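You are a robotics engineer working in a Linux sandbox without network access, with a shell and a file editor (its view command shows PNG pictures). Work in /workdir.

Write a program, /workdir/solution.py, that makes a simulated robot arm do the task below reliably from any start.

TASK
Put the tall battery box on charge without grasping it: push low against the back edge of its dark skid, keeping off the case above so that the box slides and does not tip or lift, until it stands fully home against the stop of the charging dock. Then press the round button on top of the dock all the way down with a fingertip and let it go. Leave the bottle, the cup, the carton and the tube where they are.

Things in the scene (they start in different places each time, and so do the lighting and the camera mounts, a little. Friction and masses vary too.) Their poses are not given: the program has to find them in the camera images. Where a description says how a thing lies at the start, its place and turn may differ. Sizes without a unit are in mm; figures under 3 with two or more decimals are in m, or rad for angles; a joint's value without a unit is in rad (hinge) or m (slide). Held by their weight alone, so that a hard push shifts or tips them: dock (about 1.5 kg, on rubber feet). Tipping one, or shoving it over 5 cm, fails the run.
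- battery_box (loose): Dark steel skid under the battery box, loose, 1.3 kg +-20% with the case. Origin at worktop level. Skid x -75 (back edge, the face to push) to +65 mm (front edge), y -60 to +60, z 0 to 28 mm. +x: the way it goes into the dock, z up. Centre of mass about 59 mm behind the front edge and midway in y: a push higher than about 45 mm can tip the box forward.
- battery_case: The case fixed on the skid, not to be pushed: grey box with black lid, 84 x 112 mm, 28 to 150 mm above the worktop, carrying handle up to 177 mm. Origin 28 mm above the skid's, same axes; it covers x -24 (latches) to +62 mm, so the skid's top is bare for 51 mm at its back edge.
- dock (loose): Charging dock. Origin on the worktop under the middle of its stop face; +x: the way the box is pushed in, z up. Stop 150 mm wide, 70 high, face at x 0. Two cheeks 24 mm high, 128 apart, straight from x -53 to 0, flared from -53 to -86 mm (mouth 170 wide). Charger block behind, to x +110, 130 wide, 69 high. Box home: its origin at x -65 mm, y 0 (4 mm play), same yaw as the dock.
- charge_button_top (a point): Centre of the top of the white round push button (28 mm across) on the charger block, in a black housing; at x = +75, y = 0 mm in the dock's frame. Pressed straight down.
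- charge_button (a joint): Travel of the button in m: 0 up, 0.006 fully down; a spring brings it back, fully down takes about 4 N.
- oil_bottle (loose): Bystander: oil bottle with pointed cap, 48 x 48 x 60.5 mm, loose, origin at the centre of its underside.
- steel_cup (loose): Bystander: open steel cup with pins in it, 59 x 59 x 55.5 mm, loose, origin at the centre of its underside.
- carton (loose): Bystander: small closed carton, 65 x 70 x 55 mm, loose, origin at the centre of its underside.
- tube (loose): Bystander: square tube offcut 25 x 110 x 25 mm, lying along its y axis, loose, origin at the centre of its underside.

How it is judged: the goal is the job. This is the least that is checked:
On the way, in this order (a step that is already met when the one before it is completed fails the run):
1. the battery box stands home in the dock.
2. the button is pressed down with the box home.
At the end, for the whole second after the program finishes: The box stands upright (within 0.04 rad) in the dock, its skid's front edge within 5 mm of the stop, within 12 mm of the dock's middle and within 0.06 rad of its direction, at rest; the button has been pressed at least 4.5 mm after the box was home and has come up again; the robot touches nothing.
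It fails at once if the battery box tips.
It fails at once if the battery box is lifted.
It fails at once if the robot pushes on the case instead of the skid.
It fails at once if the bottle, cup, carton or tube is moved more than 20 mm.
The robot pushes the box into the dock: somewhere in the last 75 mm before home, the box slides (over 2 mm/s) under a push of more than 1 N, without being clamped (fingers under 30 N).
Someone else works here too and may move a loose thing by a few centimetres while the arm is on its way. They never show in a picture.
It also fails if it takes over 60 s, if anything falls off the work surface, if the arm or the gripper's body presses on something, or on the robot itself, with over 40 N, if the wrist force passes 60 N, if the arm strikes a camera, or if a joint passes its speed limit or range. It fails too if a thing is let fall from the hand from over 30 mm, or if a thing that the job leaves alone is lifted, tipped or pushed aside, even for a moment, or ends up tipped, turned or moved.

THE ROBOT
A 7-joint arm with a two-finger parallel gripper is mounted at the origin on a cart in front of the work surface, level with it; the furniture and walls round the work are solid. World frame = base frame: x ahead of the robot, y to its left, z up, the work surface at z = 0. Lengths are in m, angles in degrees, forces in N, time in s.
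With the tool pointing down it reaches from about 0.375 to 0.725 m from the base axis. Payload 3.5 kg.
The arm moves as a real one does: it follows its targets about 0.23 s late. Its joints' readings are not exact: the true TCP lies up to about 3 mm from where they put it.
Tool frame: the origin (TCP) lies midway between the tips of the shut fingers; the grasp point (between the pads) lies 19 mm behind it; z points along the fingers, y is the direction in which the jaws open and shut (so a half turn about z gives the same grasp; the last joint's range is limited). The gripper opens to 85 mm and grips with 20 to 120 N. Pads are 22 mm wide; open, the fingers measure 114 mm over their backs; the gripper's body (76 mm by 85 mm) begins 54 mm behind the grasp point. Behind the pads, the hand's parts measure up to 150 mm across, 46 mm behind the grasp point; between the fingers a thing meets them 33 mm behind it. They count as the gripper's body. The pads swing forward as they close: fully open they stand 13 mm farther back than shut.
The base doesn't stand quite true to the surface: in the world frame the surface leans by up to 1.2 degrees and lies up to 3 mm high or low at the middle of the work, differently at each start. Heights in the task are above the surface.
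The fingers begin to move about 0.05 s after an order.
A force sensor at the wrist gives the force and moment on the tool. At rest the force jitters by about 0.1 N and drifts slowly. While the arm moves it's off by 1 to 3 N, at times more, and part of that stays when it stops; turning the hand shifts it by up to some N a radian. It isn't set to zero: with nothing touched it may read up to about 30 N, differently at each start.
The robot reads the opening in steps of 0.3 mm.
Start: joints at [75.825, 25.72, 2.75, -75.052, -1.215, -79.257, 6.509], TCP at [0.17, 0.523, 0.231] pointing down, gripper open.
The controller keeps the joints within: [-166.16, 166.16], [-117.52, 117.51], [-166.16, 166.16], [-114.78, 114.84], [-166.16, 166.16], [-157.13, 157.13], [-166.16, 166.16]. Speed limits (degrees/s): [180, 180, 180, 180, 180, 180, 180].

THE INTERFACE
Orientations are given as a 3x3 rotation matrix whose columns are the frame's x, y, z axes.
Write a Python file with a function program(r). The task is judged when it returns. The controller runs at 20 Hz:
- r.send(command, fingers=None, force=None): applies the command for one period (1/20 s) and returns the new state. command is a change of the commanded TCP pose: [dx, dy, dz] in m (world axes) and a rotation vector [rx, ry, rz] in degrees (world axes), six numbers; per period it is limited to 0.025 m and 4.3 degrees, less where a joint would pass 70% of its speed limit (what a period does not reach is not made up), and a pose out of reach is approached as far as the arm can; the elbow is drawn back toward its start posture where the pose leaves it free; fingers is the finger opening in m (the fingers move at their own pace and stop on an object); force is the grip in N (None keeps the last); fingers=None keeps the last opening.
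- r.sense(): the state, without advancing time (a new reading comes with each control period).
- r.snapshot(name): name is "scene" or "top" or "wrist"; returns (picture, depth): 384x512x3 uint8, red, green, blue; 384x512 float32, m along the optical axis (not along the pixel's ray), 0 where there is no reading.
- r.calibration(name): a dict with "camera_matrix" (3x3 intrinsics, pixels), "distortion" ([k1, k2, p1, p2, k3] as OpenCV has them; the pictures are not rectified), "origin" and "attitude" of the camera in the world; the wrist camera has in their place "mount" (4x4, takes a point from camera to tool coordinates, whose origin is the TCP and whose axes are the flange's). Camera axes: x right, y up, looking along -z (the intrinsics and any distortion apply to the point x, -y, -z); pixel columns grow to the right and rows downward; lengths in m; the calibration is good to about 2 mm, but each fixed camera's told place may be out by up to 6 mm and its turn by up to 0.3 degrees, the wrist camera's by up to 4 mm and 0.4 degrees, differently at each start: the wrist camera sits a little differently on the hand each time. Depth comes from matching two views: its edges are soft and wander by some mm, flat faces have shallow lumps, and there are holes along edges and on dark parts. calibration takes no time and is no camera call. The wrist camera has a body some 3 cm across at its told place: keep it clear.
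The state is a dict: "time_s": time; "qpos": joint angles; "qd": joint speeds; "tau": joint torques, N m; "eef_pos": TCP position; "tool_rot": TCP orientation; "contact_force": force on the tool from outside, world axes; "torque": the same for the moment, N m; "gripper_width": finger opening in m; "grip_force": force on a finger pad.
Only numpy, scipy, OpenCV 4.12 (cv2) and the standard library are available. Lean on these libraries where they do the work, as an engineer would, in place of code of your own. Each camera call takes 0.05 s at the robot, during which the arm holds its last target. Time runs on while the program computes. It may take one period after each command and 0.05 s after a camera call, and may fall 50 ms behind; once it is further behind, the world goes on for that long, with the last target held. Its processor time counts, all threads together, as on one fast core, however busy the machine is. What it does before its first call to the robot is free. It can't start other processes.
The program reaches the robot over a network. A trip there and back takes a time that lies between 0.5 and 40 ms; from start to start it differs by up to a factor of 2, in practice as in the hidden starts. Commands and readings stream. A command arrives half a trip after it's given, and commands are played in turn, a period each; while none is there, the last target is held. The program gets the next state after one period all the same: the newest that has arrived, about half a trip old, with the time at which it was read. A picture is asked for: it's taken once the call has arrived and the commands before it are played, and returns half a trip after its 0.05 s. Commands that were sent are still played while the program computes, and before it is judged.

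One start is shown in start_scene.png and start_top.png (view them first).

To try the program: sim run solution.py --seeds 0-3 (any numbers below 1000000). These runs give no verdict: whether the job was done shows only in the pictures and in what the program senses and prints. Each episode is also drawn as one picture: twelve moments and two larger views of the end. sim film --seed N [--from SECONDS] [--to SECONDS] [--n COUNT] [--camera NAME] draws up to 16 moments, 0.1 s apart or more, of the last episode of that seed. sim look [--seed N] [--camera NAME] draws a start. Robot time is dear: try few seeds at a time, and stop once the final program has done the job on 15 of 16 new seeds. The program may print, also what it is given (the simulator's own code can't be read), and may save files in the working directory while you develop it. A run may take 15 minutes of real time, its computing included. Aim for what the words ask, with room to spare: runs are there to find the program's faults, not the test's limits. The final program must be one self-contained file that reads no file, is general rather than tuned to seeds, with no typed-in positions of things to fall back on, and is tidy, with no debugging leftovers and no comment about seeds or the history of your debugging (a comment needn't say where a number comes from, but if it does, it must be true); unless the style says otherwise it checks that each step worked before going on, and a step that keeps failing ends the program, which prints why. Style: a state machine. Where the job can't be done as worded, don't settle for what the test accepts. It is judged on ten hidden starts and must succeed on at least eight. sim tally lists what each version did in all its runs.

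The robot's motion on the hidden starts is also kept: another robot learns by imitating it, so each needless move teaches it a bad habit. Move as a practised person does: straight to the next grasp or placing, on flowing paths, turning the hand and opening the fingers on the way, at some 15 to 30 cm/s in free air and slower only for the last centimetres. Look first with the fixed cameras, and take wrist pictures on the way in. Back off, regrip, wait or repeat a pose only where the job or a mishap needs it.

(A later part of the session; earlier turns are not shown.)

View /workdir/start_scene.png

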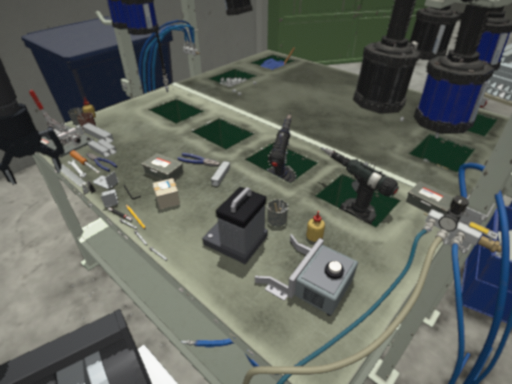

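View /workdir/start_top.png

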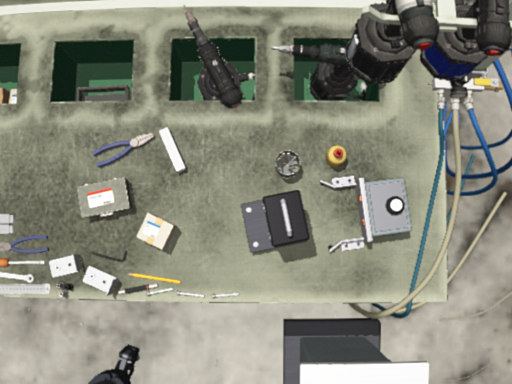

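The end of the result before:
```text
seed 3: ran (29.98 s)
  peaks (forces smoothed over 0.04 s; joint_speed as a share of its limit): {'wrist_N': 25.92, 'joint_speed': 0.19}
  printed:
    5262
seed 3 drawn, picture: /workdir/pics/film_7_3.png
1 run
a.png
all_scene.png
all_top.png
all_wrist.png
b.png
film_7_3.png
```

View /workdir/pics/film_7_3.png

```bash
cd /workdir; cat > v.py <<'E'
from u import *
d=pickle.load(open('data/p5262.pkl','rb'))
for n in ('wrist','top','scene'):
    ims=[p[2][0][...,::-1] for p in d['pics'] if p[1]==n][1:]
    ims+= [ims[0]*0]*2
    cv2.imwrite(f'pics/all_{n}.png',np.vstack([np.hstack(ims[i:i+4]) for i in (0,4,8)]))
print([(p[0],p[1],round(p[3]['time_s']-p[4],3)) for p in d['pics']])
np.set_printoptions(precision=1,suppress=True,linewidth=150)
for i,(t,p,s) in enumerate(d['log']):
    if t in('seat','hold','press','hold2') or i%4==0: print(t,round(s['time_s'],2),p*1e3,(s['eef_pos']-p)*1e3,s['contact_force'],round(s['gripper_width'],4))
E
python v.py
```

View /workdir/pics/all_wrist.png

View /workdir/pics/all_top.png

View /workdir/pics/all_scene.png

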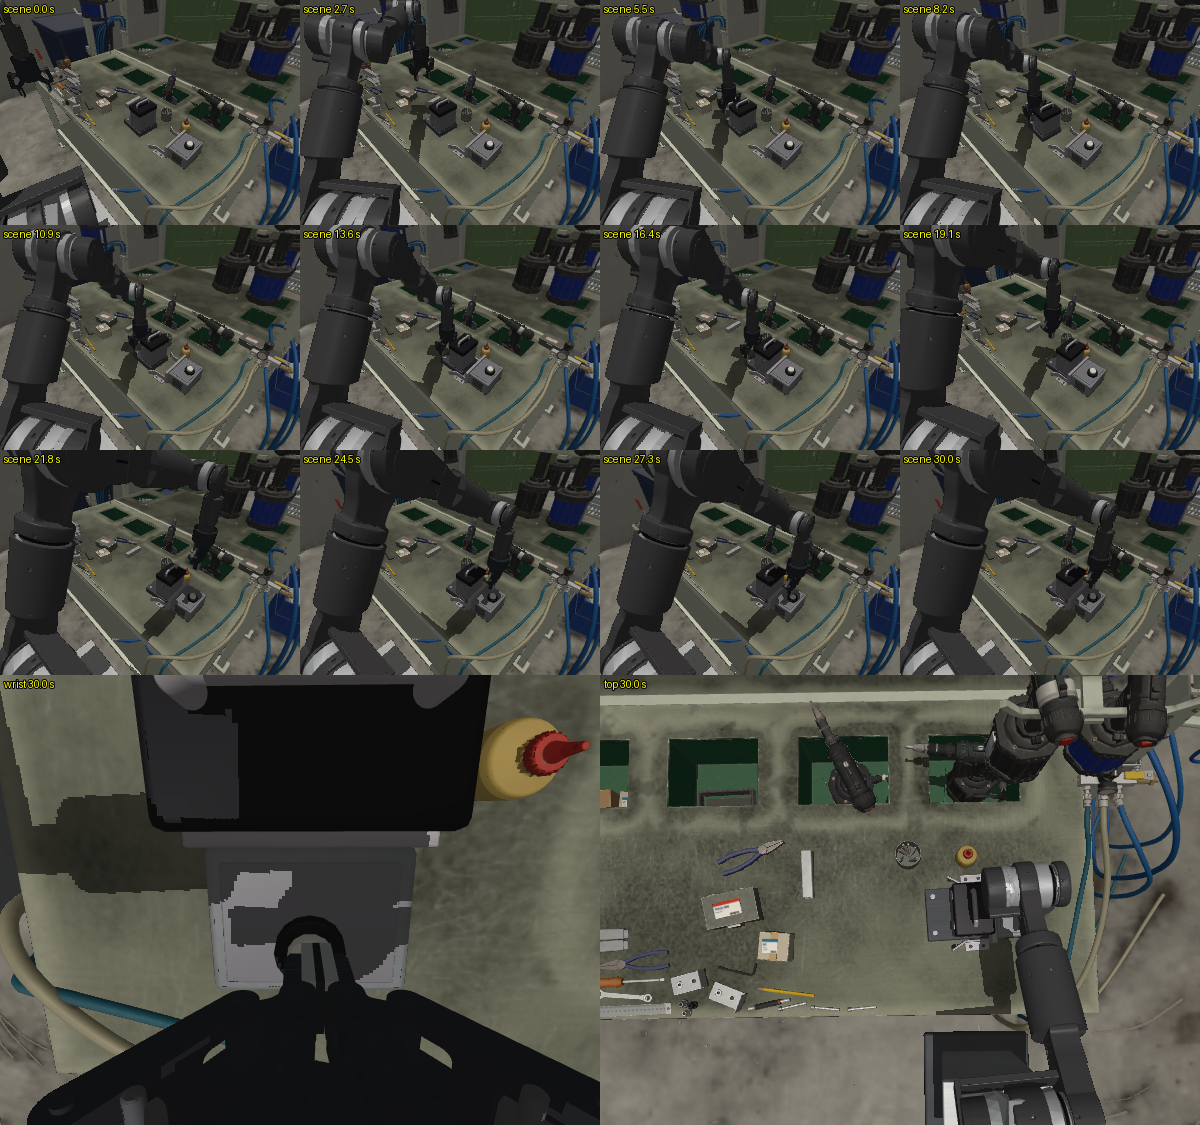

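```text
[('start', 'wrist', 0.058), ('start', 'top', 0.05), ('start', 'scene', 0.058), ('a', 'wrist', 0.05), ('a', 'top', 0.058), ('a', 'scene', 0.05), ('b', 'wrist', 0.058), ('b', 'top', 0.05), ('b', 'scene', 0.058), ('c', 'wrist', 0.05), ('c', 'top', 0.058), ('c', 'scene', 0.05), ('d', 'wrist', 0.05), ('d', 'top', 0.058), ('d', 'scene', 0.05), ('e', 'wrist', 0.058), ('e', 'top', 0.05), ('e', 'scene', 0.058), ('f', 'wrist', 0.05), ('f', 'top', 0.058), ('f', 'scene', 0.05), ('g', 'wrist', 0.058), ('g', 'top', 0.05), ('g', 'scene', 0.058), ('h', 'wrist', 0.05), ('h', 'top', 0.05), ('h', 'scene', 0.058), ('i', 'wrist', 0.05), ('i', 'top', 0.058), ('i', 'scene', 0.05), ('j', 'wrist', 0.058), ('j', 'top', 0.05), ('j', 'scene', 0.058)]
a 0.27 [169.3 523.3 229.6] [-0.7  0.2  0.1] [3.2 0.2 0.4] 0.0854
a 0.47 [184.7 520.  228.3] [-14.6   3.3   1.6] [ 2.7 -0.7  0.1] 0.0605
a 0.67 [217.1 512.9 225.7] [-32.9   7.4   4.6] [3.1 0.6 0.2] 0.0602
a 0.87 [261.9 503.1 222.2] [-46.2  10.5   5.8] [ 4.1  1.3 -0.6] 0.0602
a 1.07 [314.5 491.6 218. ] [-56.   13.6   6.6] [ 3.1  0.6 -0.7] 0.0602
a 1.27 [370.5 479.4 213.5] [-59.4  14.    7.3] [3.1 0.2 0.7] 0.0602
a 1.47 [425.5 467.4 209.1] [-57.8  12.8   7.4] [ 4.  -0.3  0. ] 0.0602
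a 1.67 [474.7 456.6 205.1] [-52.9  11.7   7. ] [2.2 0.3 0.6] 0.0602
a 1.87 [513.9 448.1 202. ] [-42.8   9.1   6.2] [ 3.6 -0.6 -0.5] 0.0602
a 2.07 [538.3 442.7 200. ] [-27.6   5.2   4.9] [ 2.  -0.3  0.8] 0.0602
a 2.27 [544.4 441.4 199.5] [-8.2  0.1  3. ] [4.3 0.1 0.2] 0.0602
a 2.47 [544.4 441.4 199.5] [-0.  -1.2  2.1] [ 3.1  0.  -0. ] 0.0602
a 2.67 [544.4 441.4 199.5] [ 0.9 -0.4  1.9] [ 2.8  0.3 -0.3] 0.0602
b 3.02 [544.  438.1 193.5] [1.6 3.  7.8] [ 2.8 -0.1  0.2] 0.0602
b 3.23 [542.6 426.  171.3] [ 2.2 11.8 20.2] [ 2.9 -0.4  0.5] 0.0602
b 3.42 [540.8 410.  141.9] [ 3.2 17.3 30.2] [2.  0.7 0.8] 0.0602
b 3.62 [539.1 395.3 115. ] [ 3.3 17.3 30.1] [ 3.1 -0.6  0.1] 0.0602
b 3.83 [538.2 387.1 100. ] [ 2.5 11.1 19.3] [ 3.7  0.3 -0.3] 0.0602
b 4.03 [538.1 386.7  99.3] [1.4 2.8 5.4] [ 3.3 -0.4 -0.1] 0.0602
b 4.22 [538.1 386.7  99.3] [1.3 0.5 2.4] [3.2 0.2 0.3] 0.0602
c 4.59 [538.1 386.7  98.6] [ 1.3 -0.5  2.4] [ 2.8 -0.   0.5] 0.0602
c 4.79 [538.1 386.7  85.2] [ 1.5 -0.3 14.7] [2.9 0.1 0.3] 0.0602
c 4.99 [538.1 386.7  61. ] [ 1.5  0.4 27.3] [2.4 0.  0.1] 0.0602
c 5.19 [538.1 386.7  34.7] [ 1.7 -0.5 30.2] [2.9 0.3 1.1] 0.0602
c 5.39 [538.1 386.7  14.8] [ 1.6 -0.7 24.8] [3.2 0.3 0.7] 0.0602
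c 5.59 [538.1 386.7   9.3] [ 1.2 -0.5 11. ] [ 3.2  0.2 -0.4] 0.0602
c 5.79 [538.1 386.7   9.3] [ 1.2 -0.3  3.7] [ 3.2  0.1 -0. ] 0.0602
c 5.99 [538.1 386.7   9.3] [ 1.3 -0.3  2.2] [2.9 0.2 0. ] 0.0602
push 6.35 [538.  386.1   9.3] [1.3 0.2 1.7] [3.1 0.6 0.1] 0.0602
push 6.55 [537.7 383.3   9.3] [1.  2.5 0.9] [2.8 0.4 0.3] 0.0602
push 6.75 [537.2 378.7   9.3] [ 0.7  4.4 -0.6] [3.4 0.6 0.4] 0.0602
push 6.95 [536.5 372.8   9.2] [1.6 5.9 0.8] [ 2.8  0.4 -0.2] 0.0602
push 7.15 [535.7 365.9   9.2] [2.  7.  1.5] [ 3.6  0.3 -0.6] 0.0602
push 7.35 [534.9 358.3   9.2] [ 0.4 10.7  1.5] [ 3.5  3.7 -1.5] 0.0602
push 7.55 [534.  350.6   9.1] [1.5 9.1 1.5] [ 3.7  2.4 -2.5] 0.0598
push 7.75 [533.1 343.    9.1] [1.9 8.3 1.6] [ 2.9  2.6 -2.5] 0.0598
push 7.95 [532.4 336.1   9.1] [2.1 7.5 1.7] [ 3.1  2.7 -1.9] 0.0598
push 8.15 [531.7 330.2   9. ] [2.  6.5 1.7] [ 3.3  2.4 -2.5] 0.0598
push 8.35 [531.2 325.6   9. ] [1.9 5.1 1.7] [ 3.6  2.4 -2. ] 0.0598
push 8.55 [530.8 322.8   9. ] [1.6 3.2 1.7] [ 3.5  2.4 -2.8] 0.0598
push 8.75 [530.8 322.2   9. ] [1.4 1.  1.7] [ 3.2  2.8 -2.6] 0.0598
push 8.95 [530.8 322.2   9. ] [ 1.2 -0.   1.7] [ 3.3  2.7 -2.3] 0.0598
push 9.15 [530.8 322.2   9. ] [ 1.2 -0.2  1.7] [ 3.3  2.7 -2.3] 0.0598
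push2 9.51 [530.7 321.6   9. ] [1.2 0.2 1.7] [ 3.3  2.9 -1.9] 0.0598
push2 9.71 [530.6 319.3   9. ] [1.3 1.9 1.7] [ 3.   2.7 -1.9] 0.0598
push2 9.91 [530.5 315.3   9. ] [1.2 3.7 1.7] [ 2.7  2.7 -1.2] 0.0598
push2 10.11 [530.3 310.1   9. ] [1.3 5.1 1.7] [ 2.5  3.2 -2. ] 0.0598
push2 10.31 [530.  303.8   8.9] [1.4 6.3 1.7] [ 1.9  2.3 -1.8] 0.0598
push2 10.51 [529.7 296.8   8.9] [1.5 7.1 1.7] [ 2.1  3.  -1.7] 0.0598
push2 10.71 [529.4 289.3   8.9] [1.5 7.7 1.6] [ 3.2  2.6 -2.7] 0.0598
push2 10.91 [529.1 281.6   8.9] [1.5 9.4 1.7] [ 2.8  5.  -3.2] 0.0598
push2 11.11 [528.8 274.    8.8] [1.5 8.  1.7] [ 2.3  2.6 -1.8] 0.0598
push2 11.31 [528.5 266.7   8.8] [1.6 7.7 1.7] [ 2.6  2.9 -2.6] 0.0598
push2 11.51 [528.2 260.    8.8] [1.9 7.9 1.8] [ 5.3  5.3 -3.9] 0.0602
push2 11.71 [528.  254.3   8.8] [1.6 6.2 1.7] [ 3.1  2.8 -1.8] 0.0598
push2 11.91 [527.8 249.6   8.8] [1.5 4.9 1.7] [ 3.2  2.8 -1.6] 0.0598
push2 12.11 [527.7 246.5   8.8] [1.3 3.5 1.7] [ 2.5  2.8 -0.9] 0.0598
push2 12.31 [527.6 245.    8.8] [1.3 1.7 1.7] [ 2.2  2.9 -0.8] 0.0598
push2 12.51 [527.6 245.    8.8] [1.2 0.2 1.7] [ 2.1  3.  -0.8] 0.0598
push2 12.71 [527.6 245.    8.8] [ 1.3 -0.5  1.7] [ 2.2  3.1 -1.4] 0.0598
seat 13.07 [527.7 244.4   8.8] [ 1.4 -0.7  1.9] [ 3.   2.  -1.7] 0.0598
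seat 13.12 [527.7 243.8   8.8] [ 1.4 -0.1  1.9] [ 3.1  1.8 -1.3] 0.0598
seat 13.18 [527.7 243.2   8.8] [1.3 0.5 1.9] [ 3.3  2.  -1.3] 0.0598
seat 13.22 [527.7 242.6   8.8] [1.3 1.1 1.9] [ 2.7  2.1 -0.9] 0.0598
seat 13.28 [527.8 242.    8.8] [1.3 1.7 1.9] [ 2.3  2.  -0.7] 0.0598
seat 13.32 [527.8 241.4   8.8] [1.2 2.3 1.9] [ 2.   2.8 -0.4] 0.0598
seat 13.38 [527.8 240.8   8.8] [1.2 2.8 1.8] [2.4 3.3 0.8] 0.0602
seat 13.43 [527.9 240.2   8.8] [1.1 3.3 1.8] [1.9 3.6 2.7] 0.0602
seat 13.47 [527.9 239.6   8.8] [1.  3.6 1.8] [2.4 3.7 2.5] 0.0602
seat 13.53 [527.9 239.    8.8] [0.9 3.9 1.8] [2.6 3.9 1.9] 0.0602
seat 13.57 [528.  238.4   8.8] [0.9 3.9 1.7] [2.3 4.  1.7] 0.0602
seat 13.62 [528.  237.8   8.8] [0.9 3.7 1.7] [2.7 3.4 2.1] 0.0602
seat 13.68 [528.  237.2   8.8] [0.9 3.4 1.7] [2.5 3.6 2.5] 0.0602
seat 13.72 [528.1 236.6   8.8] [0.9 3.2 1.7] [2.3 3.6 2.3] 0.0602
seat 13.78 [528.1 236.    8.8] [1.  3.  1.7] [2.2 3.3 3.2] 0.0602
seat 13.82 [528.1 235.4   8.8] [1.  2.8 1.7] [2.7 3.2 2.9] 0.0602
seat 13.88 [528.2 234.8   8.8] [1.  2.7 1.7] [2.3 3.3 2.6] 0.0602
seat 13.93 [528.2 234.2   8.8] [1.1 2.6 1.7] [2.5 3.9 2.6] 0.0602
seat 13.97 [528.2 233.6   8.8] [1.1 2.5 1.7] [2.2 4.1 2.6] 0.0602
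seat 14.03 [528.3 233.    8.8] [1.1 2.4 1.7] [2.  4.1 2.9] 0.0602
seat 14.07 [528.3 232.4   8.8] [1.1 2.4 1.7] [1.7 4.1 3. ] 0.0602
seat 14.12 [528.3 231.8   8.8] [1.1 2.4 1.7] [2.  4.2 2.8] 0.0602
seat 14.18 [528.4 231.2   8.8] [1.1 2.4 1.7] [2.6 3.9 2.8] 0.0602
seat 14.22 [528.4 230.6   8.8] [1.1 2.4 1.7] [2.7 3.6 2.9] 0.0602
seat 14.28 [528.4 230.    8.8] [1.1 2.3 1.7] [2.5 4.  2.6] 0.0602
seat 14.32 [528.5 229.4   8.8] [1.1 2.3 1.7] [2.6 3.9 2.7] 0.0602
seat 14.38 [528.5 228.8   8.8] [1.1 2.3 1.7] [2.7 3.9 2.9] 0.0602
seat 14.43 [528.5 228.2   8.8] [1.1 2.3 1.7] [2.9 3.6 2.9] 0.0602
seat 14.47 [528.5 227.6   8.8] [1.1 2.3 1.7] [2.6 3.7 2.8] 0.0602
seat 14.53 [528.6 227.    8.8] [1.1 2.3 1.7] [2.5 4.2 2.7] 0.0602
seat 14.57 [528.6 226.4   8.8] [1.1 2.3 1.7] [2.2 3.7 2.9] 0.0602
seat 14.62 [528.6 225.8   8.8] [1.1 2.3 1.7] [2.3 3.7 2.8] 0.0602
seat 14.68 [528.7 225.2   8.8] [1.1 2.3 1.7] [2.2 3.7 2.7] 0.0602
seat 14.72 [528.7 224.6   8.8] [1.1 2.3 1.7] [2.  4.  3.1] 0.0602
seat 14.78 [528.7 224.    8.8] [1.1 2.3 1.7] [2.3 3.9 2.9] 0.0602
seat 14.82 [528.8 223.4   8.8] [1.1 2.3 1.7] [2.3 3.7 3. ] 0.0602
seat 14.88 [528.8 222.8   8.8] [1.1 2.3 1.7] [2.4 3.7 3. ] 0.0602
seat 14.93 [528.8 222.2   8.8] [1.1 2.3 1.7] [2.2 3.6 2.9] 0.0602
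seat 14.97 [528.9 221.6   8.8] [1.1 2.3 1.7] [2.2 4.  2.9] 0.0602
seat 15.03 [528.9 221.    8.8] [1.1 2.3 1.7] [2.1 3.4 2.6] 0.0602
seat 15.07 [528.9 220.4   8.8] [1.1 2.3 1.6] [2.2 3.2 2.9] 0.0602
seat 15.12 [529.  219.8   8.8] [1.  2.3 1.6] [2.7 3.5 3. ] 0.0602
seat 15.18 [529.  219.2   8.8] [1.  2.3 1.6] [2.8 3.8 3.4] 0.0602
seat 15.22 [529.  218.6   8.8] [1.  2.3 1.6] [2.3 3.7 3.1] 0.0602
seat 15.28 [529.1 218.    8.8] [1.  2.3 1.6] [2.2 3.7 3. ] 0.0602
seat 15.32 [529.1 217.4   8.8] [1.  2.3 1.6] [2.4 3.9 3. ] 0.0602
seat 15.38 [529.1 216.8   8.8] [1.  2.3 1.6] [2.9 4.  3. ] 0.0602
seat 15.43 [529.2 216.2   8.8] [1.  2.3 1.6] [2.7 3.8 2.9] 0.0602
seat 15.47 [529.2 215.6   8.8] [1.  2.3 1.6] [2.7 3.8 2.5] 0.0602
seat 15.53 [529.2 215.    8.8] [1.  2.3 1.6] [2.9 3.7 2.5] 0.0602
seat 15.57 [529.2 214.4   8.8] [1.  2.3 1.6] [2.7 3.5 2.3] 0.0602
seat 15.62 [529.3 213.8   8.8] [1.  2.3 1.6] [3.  3.9 3. ] 0.0602
seat 15.68 [529.3 213.2   8.8] [1.  2.3 1.6] [3.1 4.  2.8] 0.0602
seat 15.72 [529.3 212.6   8.8] [1.  2.3 1.6] [3.1 3.6 2.6] 0.0602
seat 15.78 [529.4 212.    8.8] [1.  2.6 1.6] [2.8 5.5 2.6] 0.0602
seat 15.82 [529.4 211.4   8.8] [0.9 3.2 1.6] [2.7 6.3 2.5] 0.0602
seat 15.88 [529.4 210.8   8.8] [0.8 3.7 1.6] [2.4 7.3 2.6] 0.0602
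seat 15.93 [529.5 210.2   8.8] [0.7 4.2 1.6] [2.2 8.1 2.8] 0.0602
seat 15.97 [529.5 209.6   8.8] [0.6 4.7 1.6] [2.2 8.4 2.9] 0.0602
seat 16.02 [529.5 209.    8.8] [0.5 5.  1.6] [1.5 8.6 2.8] 0.0602
seat 16.07 [529.6 208.4   8.8] [0.4 5.3 1.6] [1.2 9.  2.4] 0.0602
seat 16.12 [529.6 207.8   8.8] [0.4 5.5 1.6] [1.4 9.  2.6] 0.0602
seat 16.18 [529.6 207.2   8.8] [0.4 5.6 1.6] [1.8 8.7 2.4] 0.0602
seat 16.23 [529.7 206.6   8.8] [0.4 5.5 1.6] [1.9 8.8 2.8] 0.0602
seat 16.27 [529.7 206.    8.8] [0.4 5.5 1.6] [1.9 9.  2.6] 0.0602
seat 16.32 [529.7 205.4   8.8] [0.5 5.5 1.6] [1.9 9.  2.3] 0.0602
seat 16.38 [529.8 204.8   8.8] [0.5 5.6 1.6] [2.3 9.2 2.1] 0.0602
seat 16.43 [529.8 204.2   8.8] [0.6 5.8 1.6] [2.1 9.7 1.8] 0.0602
seat 16.48 [529.8 203.6   8.8] [0.6 5.9 1.6] [2.6 9.9 1.7] 0.0602
seat 16.52 [529.9 203.    8.8] [0.6 5.9 1.6] [2.5 9.7 1.5] 0.0602
seat 16.57 [529.9 202.4   8.8] [0.6 5.9 1.6] [2.7 9.9 1.6] 0.0602
seat 16.62 [529.9 201.8   8.8] [0.6 5.8 1.6] [ 2.4 10.1  1.8] 0.0602
seat 16.68 [530.  201.2   8.8] [0.6 5.8 1.6] [2.3 9.7 1.7] 0.0602
seat 16.73 [530.  200.6   8.8] [0.6 5.8 1.6] [2.6 9.6 1.8] 0.0602
seat 16.77 [530.  200.    8.8] [0.6 5.8 1.6] [2.5 9.7 1.4] 0.0602
seat 16.82 [530.  199.4   8.8] [0.6 5.9 1.6] [2.5 9.8 1.1] 0.0602
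seat 16.88 [530.1 198.8   8.8] [0.6 5.9 1.6] [ 2.4 10.3  1.2] 0.0602
seat 16.93 [530.1 198.2   8.8] [0.6 5.8 1.6] [ 2.2 10.6  1.9] 0.0602
seat 16.98 [530.1 197.6   8.8] [0.6 5.8 1.6] [ 2.4 10.3  1.9] 0.0602
seat 17.02 [530.2 197.    8.8] [0.6 5.8 1.6] [2.6 9.9 1.9] 0.0602
hold 17.07 [530.2 197.    8.8] [0.6 5.2 1.6] [ 2.5 10.2  2. ] 0.0602
hold 17.12 [530.2 197.    8.8] [0.6 4.7 1.6] [2.7 9.8 1.8] 0.0602
hold 17.18 [530.2 197.    8.8] [0.6 4.1 1.6] [ 2.8 10.2  1.5] 0.0602
hold 17.23 [530.2 197.    8.8] [0.7 3.7 1.6] [2.8 9.9 1.8] 0.0602
hold 17.27 [530.2 197.    8.8] [0.7 3.5 1.6] [2.7 9.7 1.5] 0.0602
hold 17.32 [530.2 197.    8.8] [0.7 3.4 1.6] [2.7 9.8 1.9] 0.0602
hold 17.38 [530.2 197.    8.8] [0.7 3.3 1.6] [ 2.7 10.   2. ] 0.0602
hold 17.43 [530.2 197.    8.8] [0.7 3.3 1.6] [ 2.3 10.1  2. ] 0.0602
hold 17.48 [530.2 197.    8.8] [0.7 3.2 1.6] [ 2.5 10.1  1.9] 0.0602
hold 17.52 [530.2 197.    8.8] [0.7 3.2 1.6] [ 2.5 10.2  1.7] 0.0602
hold 17.57 [530.2 197.    8.8] [0.7 3.1 1.6] [ 2.4 10.2  1.8] 0.0602
hold 17.62 [530.2 197.    8.8] [0.7 3.1 1.6] [ 2.4 10.   1.6] 0.0602
back 17.83 [530.2 197.4   9.3] [0.7 2.5 1. ] [ 2.4 10.1  1.4] 0.0602
back 18.03 [529.8 204.5  18.8] [ 0.9 -4.7 -8. ] [ 5.3  7.8 -5.3] 0.0598
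back 18.23 [529.4 211.6  28.2] [  0.9 -11.1  -9.6] [3.5 0.1 0.4] 0.0598
up 18.43 [529.4 212.   36.9] [ 2.  -5.8 -9.2] [2.6 0.4 0.4] 0.0467
up 18.63 [529.4 212.   67.8] [  1.   -1.3 -27.9] [ 2.7  0.3 -0.1] 0.0166
up 18.83 [529.4 212.  111.9] [  1.6  -0.9 -43.3] [ 2.6 -0.5  0.3] 0.0
up 19.03 [529.4 212.  158.6] [  1.9  -0.2 -48.8] [2.6 0.8 0.3] 0.0
up 19.23 [529.4 212.  197.4] [  2.    0.  -42.9] [ 2.7 -1.1  0.1] 0.0
up 19.43 [529.4 212.  217.8] [  1.9  -0.  -25.1] [2.4 0.1 0.7] 0.0
up 19.63 [529.4 212.  218.8] [ 1.5 -0.2 -5. ] [3.3 0.2 0.8] 0.0
up 19.83 [529.4 212.  218.8] [ 1.1 -0.3  0.2] [ 3.3 -0.   0.2] 0.0
over 20.2 [529.4 211.  218.8] [1.1 0.6 1.5] [2.8 0.5 0.2] 0.0
over 20.4 [530.5 190.5 218.7] [ 0.5 19.6  2.7] [ 2.5  0.4 -0. ] 0.0
over 20.6 [532.7 150.4 218.6] [-1.  40.6  2.3] [2.7 0.8 0.7] 0.0
over 20.8 [535.3 100.7 218.5] [-0.9 52.2  2.2] [ 3.2 -0.4 -0.7] 0.0
over 21.0 [538.   50.9 218.4] [-0.6 54.5  2.3] [2.8 1.3 0.5] 0.0
over 21.2 [540.1  10.9 218.3] [-0.1 45.5  2.3] [4.5 0.9 0.2] 0.0
over 21.4 [541.2  -9.7 218.3] [ 0.3 24.8  2.4] [2.  1.1 1.6] 0.0
over 21.6 [541.2 -10.7 218.3] [0.2 5.1 2.5] [2.1 0.1 0.7] 0.0
over 21.8 [541.2 -10.7 218.3] [ 0.7 -0.   2.2] [ 2.9 -0.1  0.3] 0.0
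dn 22.16 [541.2 -10.7 217.6] [ 1.2 -0.1  2.5] [ 2.8  0.3 -0.1] 0.0
dn 22.36 [541.2 -10.7 202.7] [ 2.3 -0.2 16.1] [2.1 0.9 1.1] 0.0
dn 22.56 [541.2 -10.7 175.8] [ 1.9 -0.2 28.4] [2.9 0.4 0.3] 0.0
dn 22.76 [541.2 -10.7 146.5] [ 1.8 -0.3 32.9] [3.6 1.4 0.1] 0.0
dn 22.96 [541.2 -10.7 124.4] [ 1.8 -0.4 27.4] [ 2.8 -0.3  1.4] 0.0
dn 23.16 [541.2 -10.7 118.3] [ 1.4 -0.4 12.1] [ 3.4 -0.1 -0.2] 0.0
dn 23.36 [541.2 -10.7 118.3] [ 1.3 -0.5  3.9] [ 3.2 -0.2  0.3] 0.0
dn 23.56 [541.2 -10.7 118.3] [ 1.2 -0.5  2.2] [2.9 0.5 0.1] 0.0
press 23.82 [541.2 -10.7 117.6] [1.2 0.3 2.5] [2.7 0.6 0.3] 0.0
press 23.87 [541.2 -10.7 116.9] [1.2 0.5 3.1] [2.8 0.5 0.5] 0.0
press 23.92 [541.2 -10.7 116.2] [1.2 0.6 3.6] [2.7 0.6 0.6] 0.0
press 23.97 [541.2 -10.7 115.5] [1.2 0.7 4. ] [2.8 0.4 0.4] 0.0
press 24.02 [541.2 -10.7 114.8] [1.2 0.8 4.2] [3.1 0.5 0.4] 0.0
press 24.07 [541.2 -10.7 114.1] [1.2 0.9 4.4] [3.1 0.5 0.1] 0.0
press 24.12 [541.2 -10.7 113.4] [1.2 1.  4.5] [2.8 0.5 0. ] 0.0
press 24.17 [541.2 -10.7 112.7] [1.2 1.  4.6] [2.9 0.2 0.1] 0.0
press 24.22 [541.2 -10.7 112. ] [1.2 0.6 4.6] [2.8 0.4 0.2] 0.0
press 24.27 [541.2 -10.7 111.3] [1.2 0.4 4.7] [2.8 0.7 0.2] 0.0
press 24.32 [541.2 -10.7 110.6] [1.2 0.2 4.7] [3.  0.4 0.2] 0.0
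press 24.37 [541.2 -10.7 109.9] [ 1.2 -0.   4.7] [2.9 0.3 0.3] 0.0
press 24.42 [541.2 -10.7 109.2] [ 1.2 -0.1  4.7] [2.6 0.4 0.2] 0.0
press 24.47 [541.2 -10.7 108.5] [ 1.2 -0.2  4.7] [2.6 0.1 0.4] 0.0
press 24.52 [541.2 -10.7 107.8] [ 1.2 -0.3  4.7] [2.9 0.1 0.5] 0.0
press 24.57 [541.2 -10.7 107.1] [ 1.2 -0.3  4.7] [2.6 0.4 0.5] 0.0
press 24.62 [541.2 -10.7 106.4] [ 1.2 -0.3  4.7] [3.1 0.3 0.6] 0.0
press 24.67 [541.2 -10.7 105.7] [ 1.2 -0.4  4.7] [3.2 0.1 0.3] 0.0
press 24.72 [541.2 -10.7 105. ] [ 1.2 -0.4  4.8] [3.  0.  0.3] 0.0
press 24.77 [541.2 -10.7 104.3] [ 1.2 -0.4  4.8] [ 2.9 -0.1  0.2] 0.0
press 24.82 [541.2 -10.7 103.6] [ 1.2 -0.4  4.8] [2.9 0.5 0. ] 0.0
press 24.87 [541.2 -10.7 102.9] [ 1.2 -0.4  4.8] [2.9 0.4 0.2] 0.0
press 24.92 [541.2 -10.7 102.2] [ 1.2 -0.4  4.8] [2.9 0.3 0.3] 0.0
press 24.97 [541.2 -10.7 101.5] [ 1.2 -0.3  4.8] [2.8 0.7 0.3] 0.0
press 25.02 [541.2 -10.7 100.8] [ 1.2 -0.3  4.8] [2.8 0.9 0.5] 0.0
press 25.07 [541.2 -10.7 100.1] [ 1.2 -0.3  4.8] [3.  0.7 0.5] 0.0
press 25.12 [541.2 -10.7  99.4] [ 1.2 -0.3  4.8] [2.9 0.8 0.1] 0.0
press 25.17 [541.2 -10.7  98.7] [ 1.2 -0.3  4.8] [3.  0.6 0.2] 0.0
press 25.22 [541.2 -10.7  98. ] [ 1.2 -0.3  4.8] [3.2 0.7 0.1] 0.0
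press 25.27 [541.2 -10.7  97.3] [ 1.2 -0.3  4.8] [3.1 0.4 0.1] 0.0
press 25.32 [541.2 -10.7  96.6] [ 1.2 -0.3  4.8] [2.8 0.1 0.5] 0.0
press 25.37 [541.2 -10.7  95.9] [ 1.2 -0.3  4.8] [3.2 0.2 0.6] 0.0
press 25.42 [541.2 -10.7  95.2] [ 1.2 -0.3  4.8] [2.8 0.7 0.3] 0.0
press 25.47 [541.2 -10.7  94.5] [ 1.2 -0.3  4.8] [3.1 0.4 0.6] 0.0
press 25.52 [541.2 -10.7  93.8] [ 1.2 -0.3  4.8] [2.8 0.2 0.2] 0.0
press 25.57 [541.2 -10.7  93.1] [ 1.2 -0.3  4.8] [2.9 0.6 0.4] 0.0
press 25.62 [541.2 -10.7  92.4] [ 1.2 -0.3  4.8] [3.  0.  0.1] 0.0
press 25.67 [541.2 -10.7  91.7] [ 1.2 -0.3  4.8] [ 3.  -0.1  0.4] 0.0
press 25.72 [541.2 -10.7  91. ] [ 1.2 -0.3  4.8] [ 2.8 -0.1  0.6] 0.0
press 25.77 [541.2 -10.7  90.3] [ 1.2 -0.3  4.8] [2.8 0.4 0.5] 0.0
press 25.82 [541.2 -10.7  89.6] [ 1.2 -0.3  4.8] [3.3 0.4 0.2] 0.0
press 25.87 [541.2 -10.7  88.9] [ 1.2 -0.3  4.8] [ 2.9 -0.2  0.4] 0.0
press 25.92 [541.2 -10.7  88.2] [ 1.2 -0.3  4.8] [2.9 0.2 0.5] 0.0
press 25.97 [541.2 -10.7  87.5] [ 1.2 -0.3  4.8] [ 3.3  0.2 -0.4] 0.0
press 26.02 [541.2 -10.7  86.8] [ 1.2 -0.3  4.8] [ 2.9  0.7 -0.3] 0.0
press 26.07 [541.2 -10.7  86.1] [ 1.2 -0.3  4.8] [ 2.7  0.5 -0.3] 0.0
press 26.12 [541.2 -10.7  85.4] [ 1.2 -0.3  4.8] [2.7 0.8 0.1] 0.0
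press 26.17 [541.2 -10.7  84.7] [ 1.2 -0.3  4.8] [3.3 0.6 0.4] 0.0
press 26.22 [541.2 -10.7  84. ] [ 1.2 -0.3  4.8] [ 3.1  0.6 -0.1] 0.0
press 26.27 [541.2 -10.7  83.3] [ 1.2 -0.3  4.8] [2.8 0.4 0.3] 0.0
press 26.32 [541.2 -10.7  82.6] [ 1.2 -0.3  4.8] [3.4 0.2 0.2] 0.0
press 26.37 [541.2 -10.7  81.9] [ 1.2 -0.3  4.9] [2.7 0.3 1.4] -0.0
press 26.42 [541.2 -10.7  81.2] [ 1.3 -0.3  4.9] [3.1 0.4 1.5] -0.0
press 26.47 [541.2 -10.7  80.5] [ 1.3 -0.3  4.9] [2.8 0.7 2.2] -0.0
press 26.52 [541.2 -10.7  79.8] [ 1.3 -0.3  5. ] [2.2 0.5 2.3] -0.0
press 26.57 [541.2 -10.7  79.1] [ 1.3 -0.3  5. ] [2.3 0.5 3. ] -0.0
press 26.62 [541.2 -10.7  78.4] [ 1.3 -0.3  5. ] [3.  0.5 3.2] -0.0
press 26.67 [541.2 -10.7  77.7] [ 1.3 -0.3  5. ] [2.8 0.5 3.5] -0.0
press 26.72 [541.2 -10.7  77. ] [ 1.3 -0.3  5. ] [2.6 0.5 3.7] -0.0
press 26.77 [541.2 -10.7  76.3] [ 1.4 -0.3  5. ] [2.7 0.5 3.8] -0.0
press 26.82 [541.2 -10.7  75.6] [ 1.4 -0.3  5.3] [ 2.6  1.2 10.1] -0.0
hold2 26.87 [541.2 -10.7  75.6] [ 1.3 -0.3  5.2] [ 2.4  1.6 13.7] -0.0
hold2 26.92 [541.2 -10.7  75.6] [ 1.3 -0.3  5.1] [ 2.5  2.  16.7] -0.0
hold2 26.97 [541.2 -10.7  75.6] [ 1.4 -0.3  5. ] [ 1.6  2.4 19.4] -0.0
hold2 27.02 [541.2 -10.7  75.6] [ 1.4 -0.3  4.9] [ 0.8  2.6 21.6] -0.0
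hold2 27.07 [541.2 -10.7  75.6] [ 1.5 -0.3  4.8] [ 0.4  2.5 22.9] -0.0
hold2 27.12 [541.2 -10.7  75.6] [ 1.5 -0.3  4.8] [ 0.1  2.8 23.9] -0.0
hold2 27.17 [541.2 -10.7  75.6] [ 1.5 -0.3  4.8] [-0.2  2.7 24.3] -0.0
hold2 27.22 [541.2 -10.7  75.6] [ 1.5 -0.3  4.8] [-0.3  2.6 24.7] -0.0
hold2 27.27 [541.2 -10.7  75.6] [ 1.5 -0.3  4.7] [-0.5  2.7 25.2] -0.0
hold2 27.32 [541.2 -10.7  75.6] [ 1.5 -0.3  4.7] [-0.6  2.6 25.3] -0.0
hold2 27.37 [541.2 -10.7  75.6] [ 1.5 -0.3  4.7] [-0.5  2.5 25.5] -0.0
hold2 27.42 [541.2 -10.7  75.6] [ 1.5 -0.3  4.7] [-0.6  2.6 25.5] -0.0
rel 27.68 [541.2 -10.7  78.5] [ 1.5 -0.3  1.7] [-0.8  2.3 25.6] -0.0
rel 27.88 [541.2 -10.7  95.6] [  1.4  -0.3 -14.6] [2.8 0.8 7. ] -0.0
rel 28.08 [541.2 -10.7 112.6] [ -0.5  -0.6 -19.5] [ 3.4 -0.2 -0.4] 0.0
rel 28.28 [541.2 -10.7 115.6] [ 0.8 -0.3 -5.9] [2.9 0.2 0.5] 0.0
rel 28.48 [541.2 -10.7 115.6] [ 1.  -0.3 -0.1] [2.8 0.7 0.1] 0.0
rel 28.68 [541.2 -10.7 115.6] [ 1.1 -0.3  1.2] [2.9 0.5 0.1] 0.0
```

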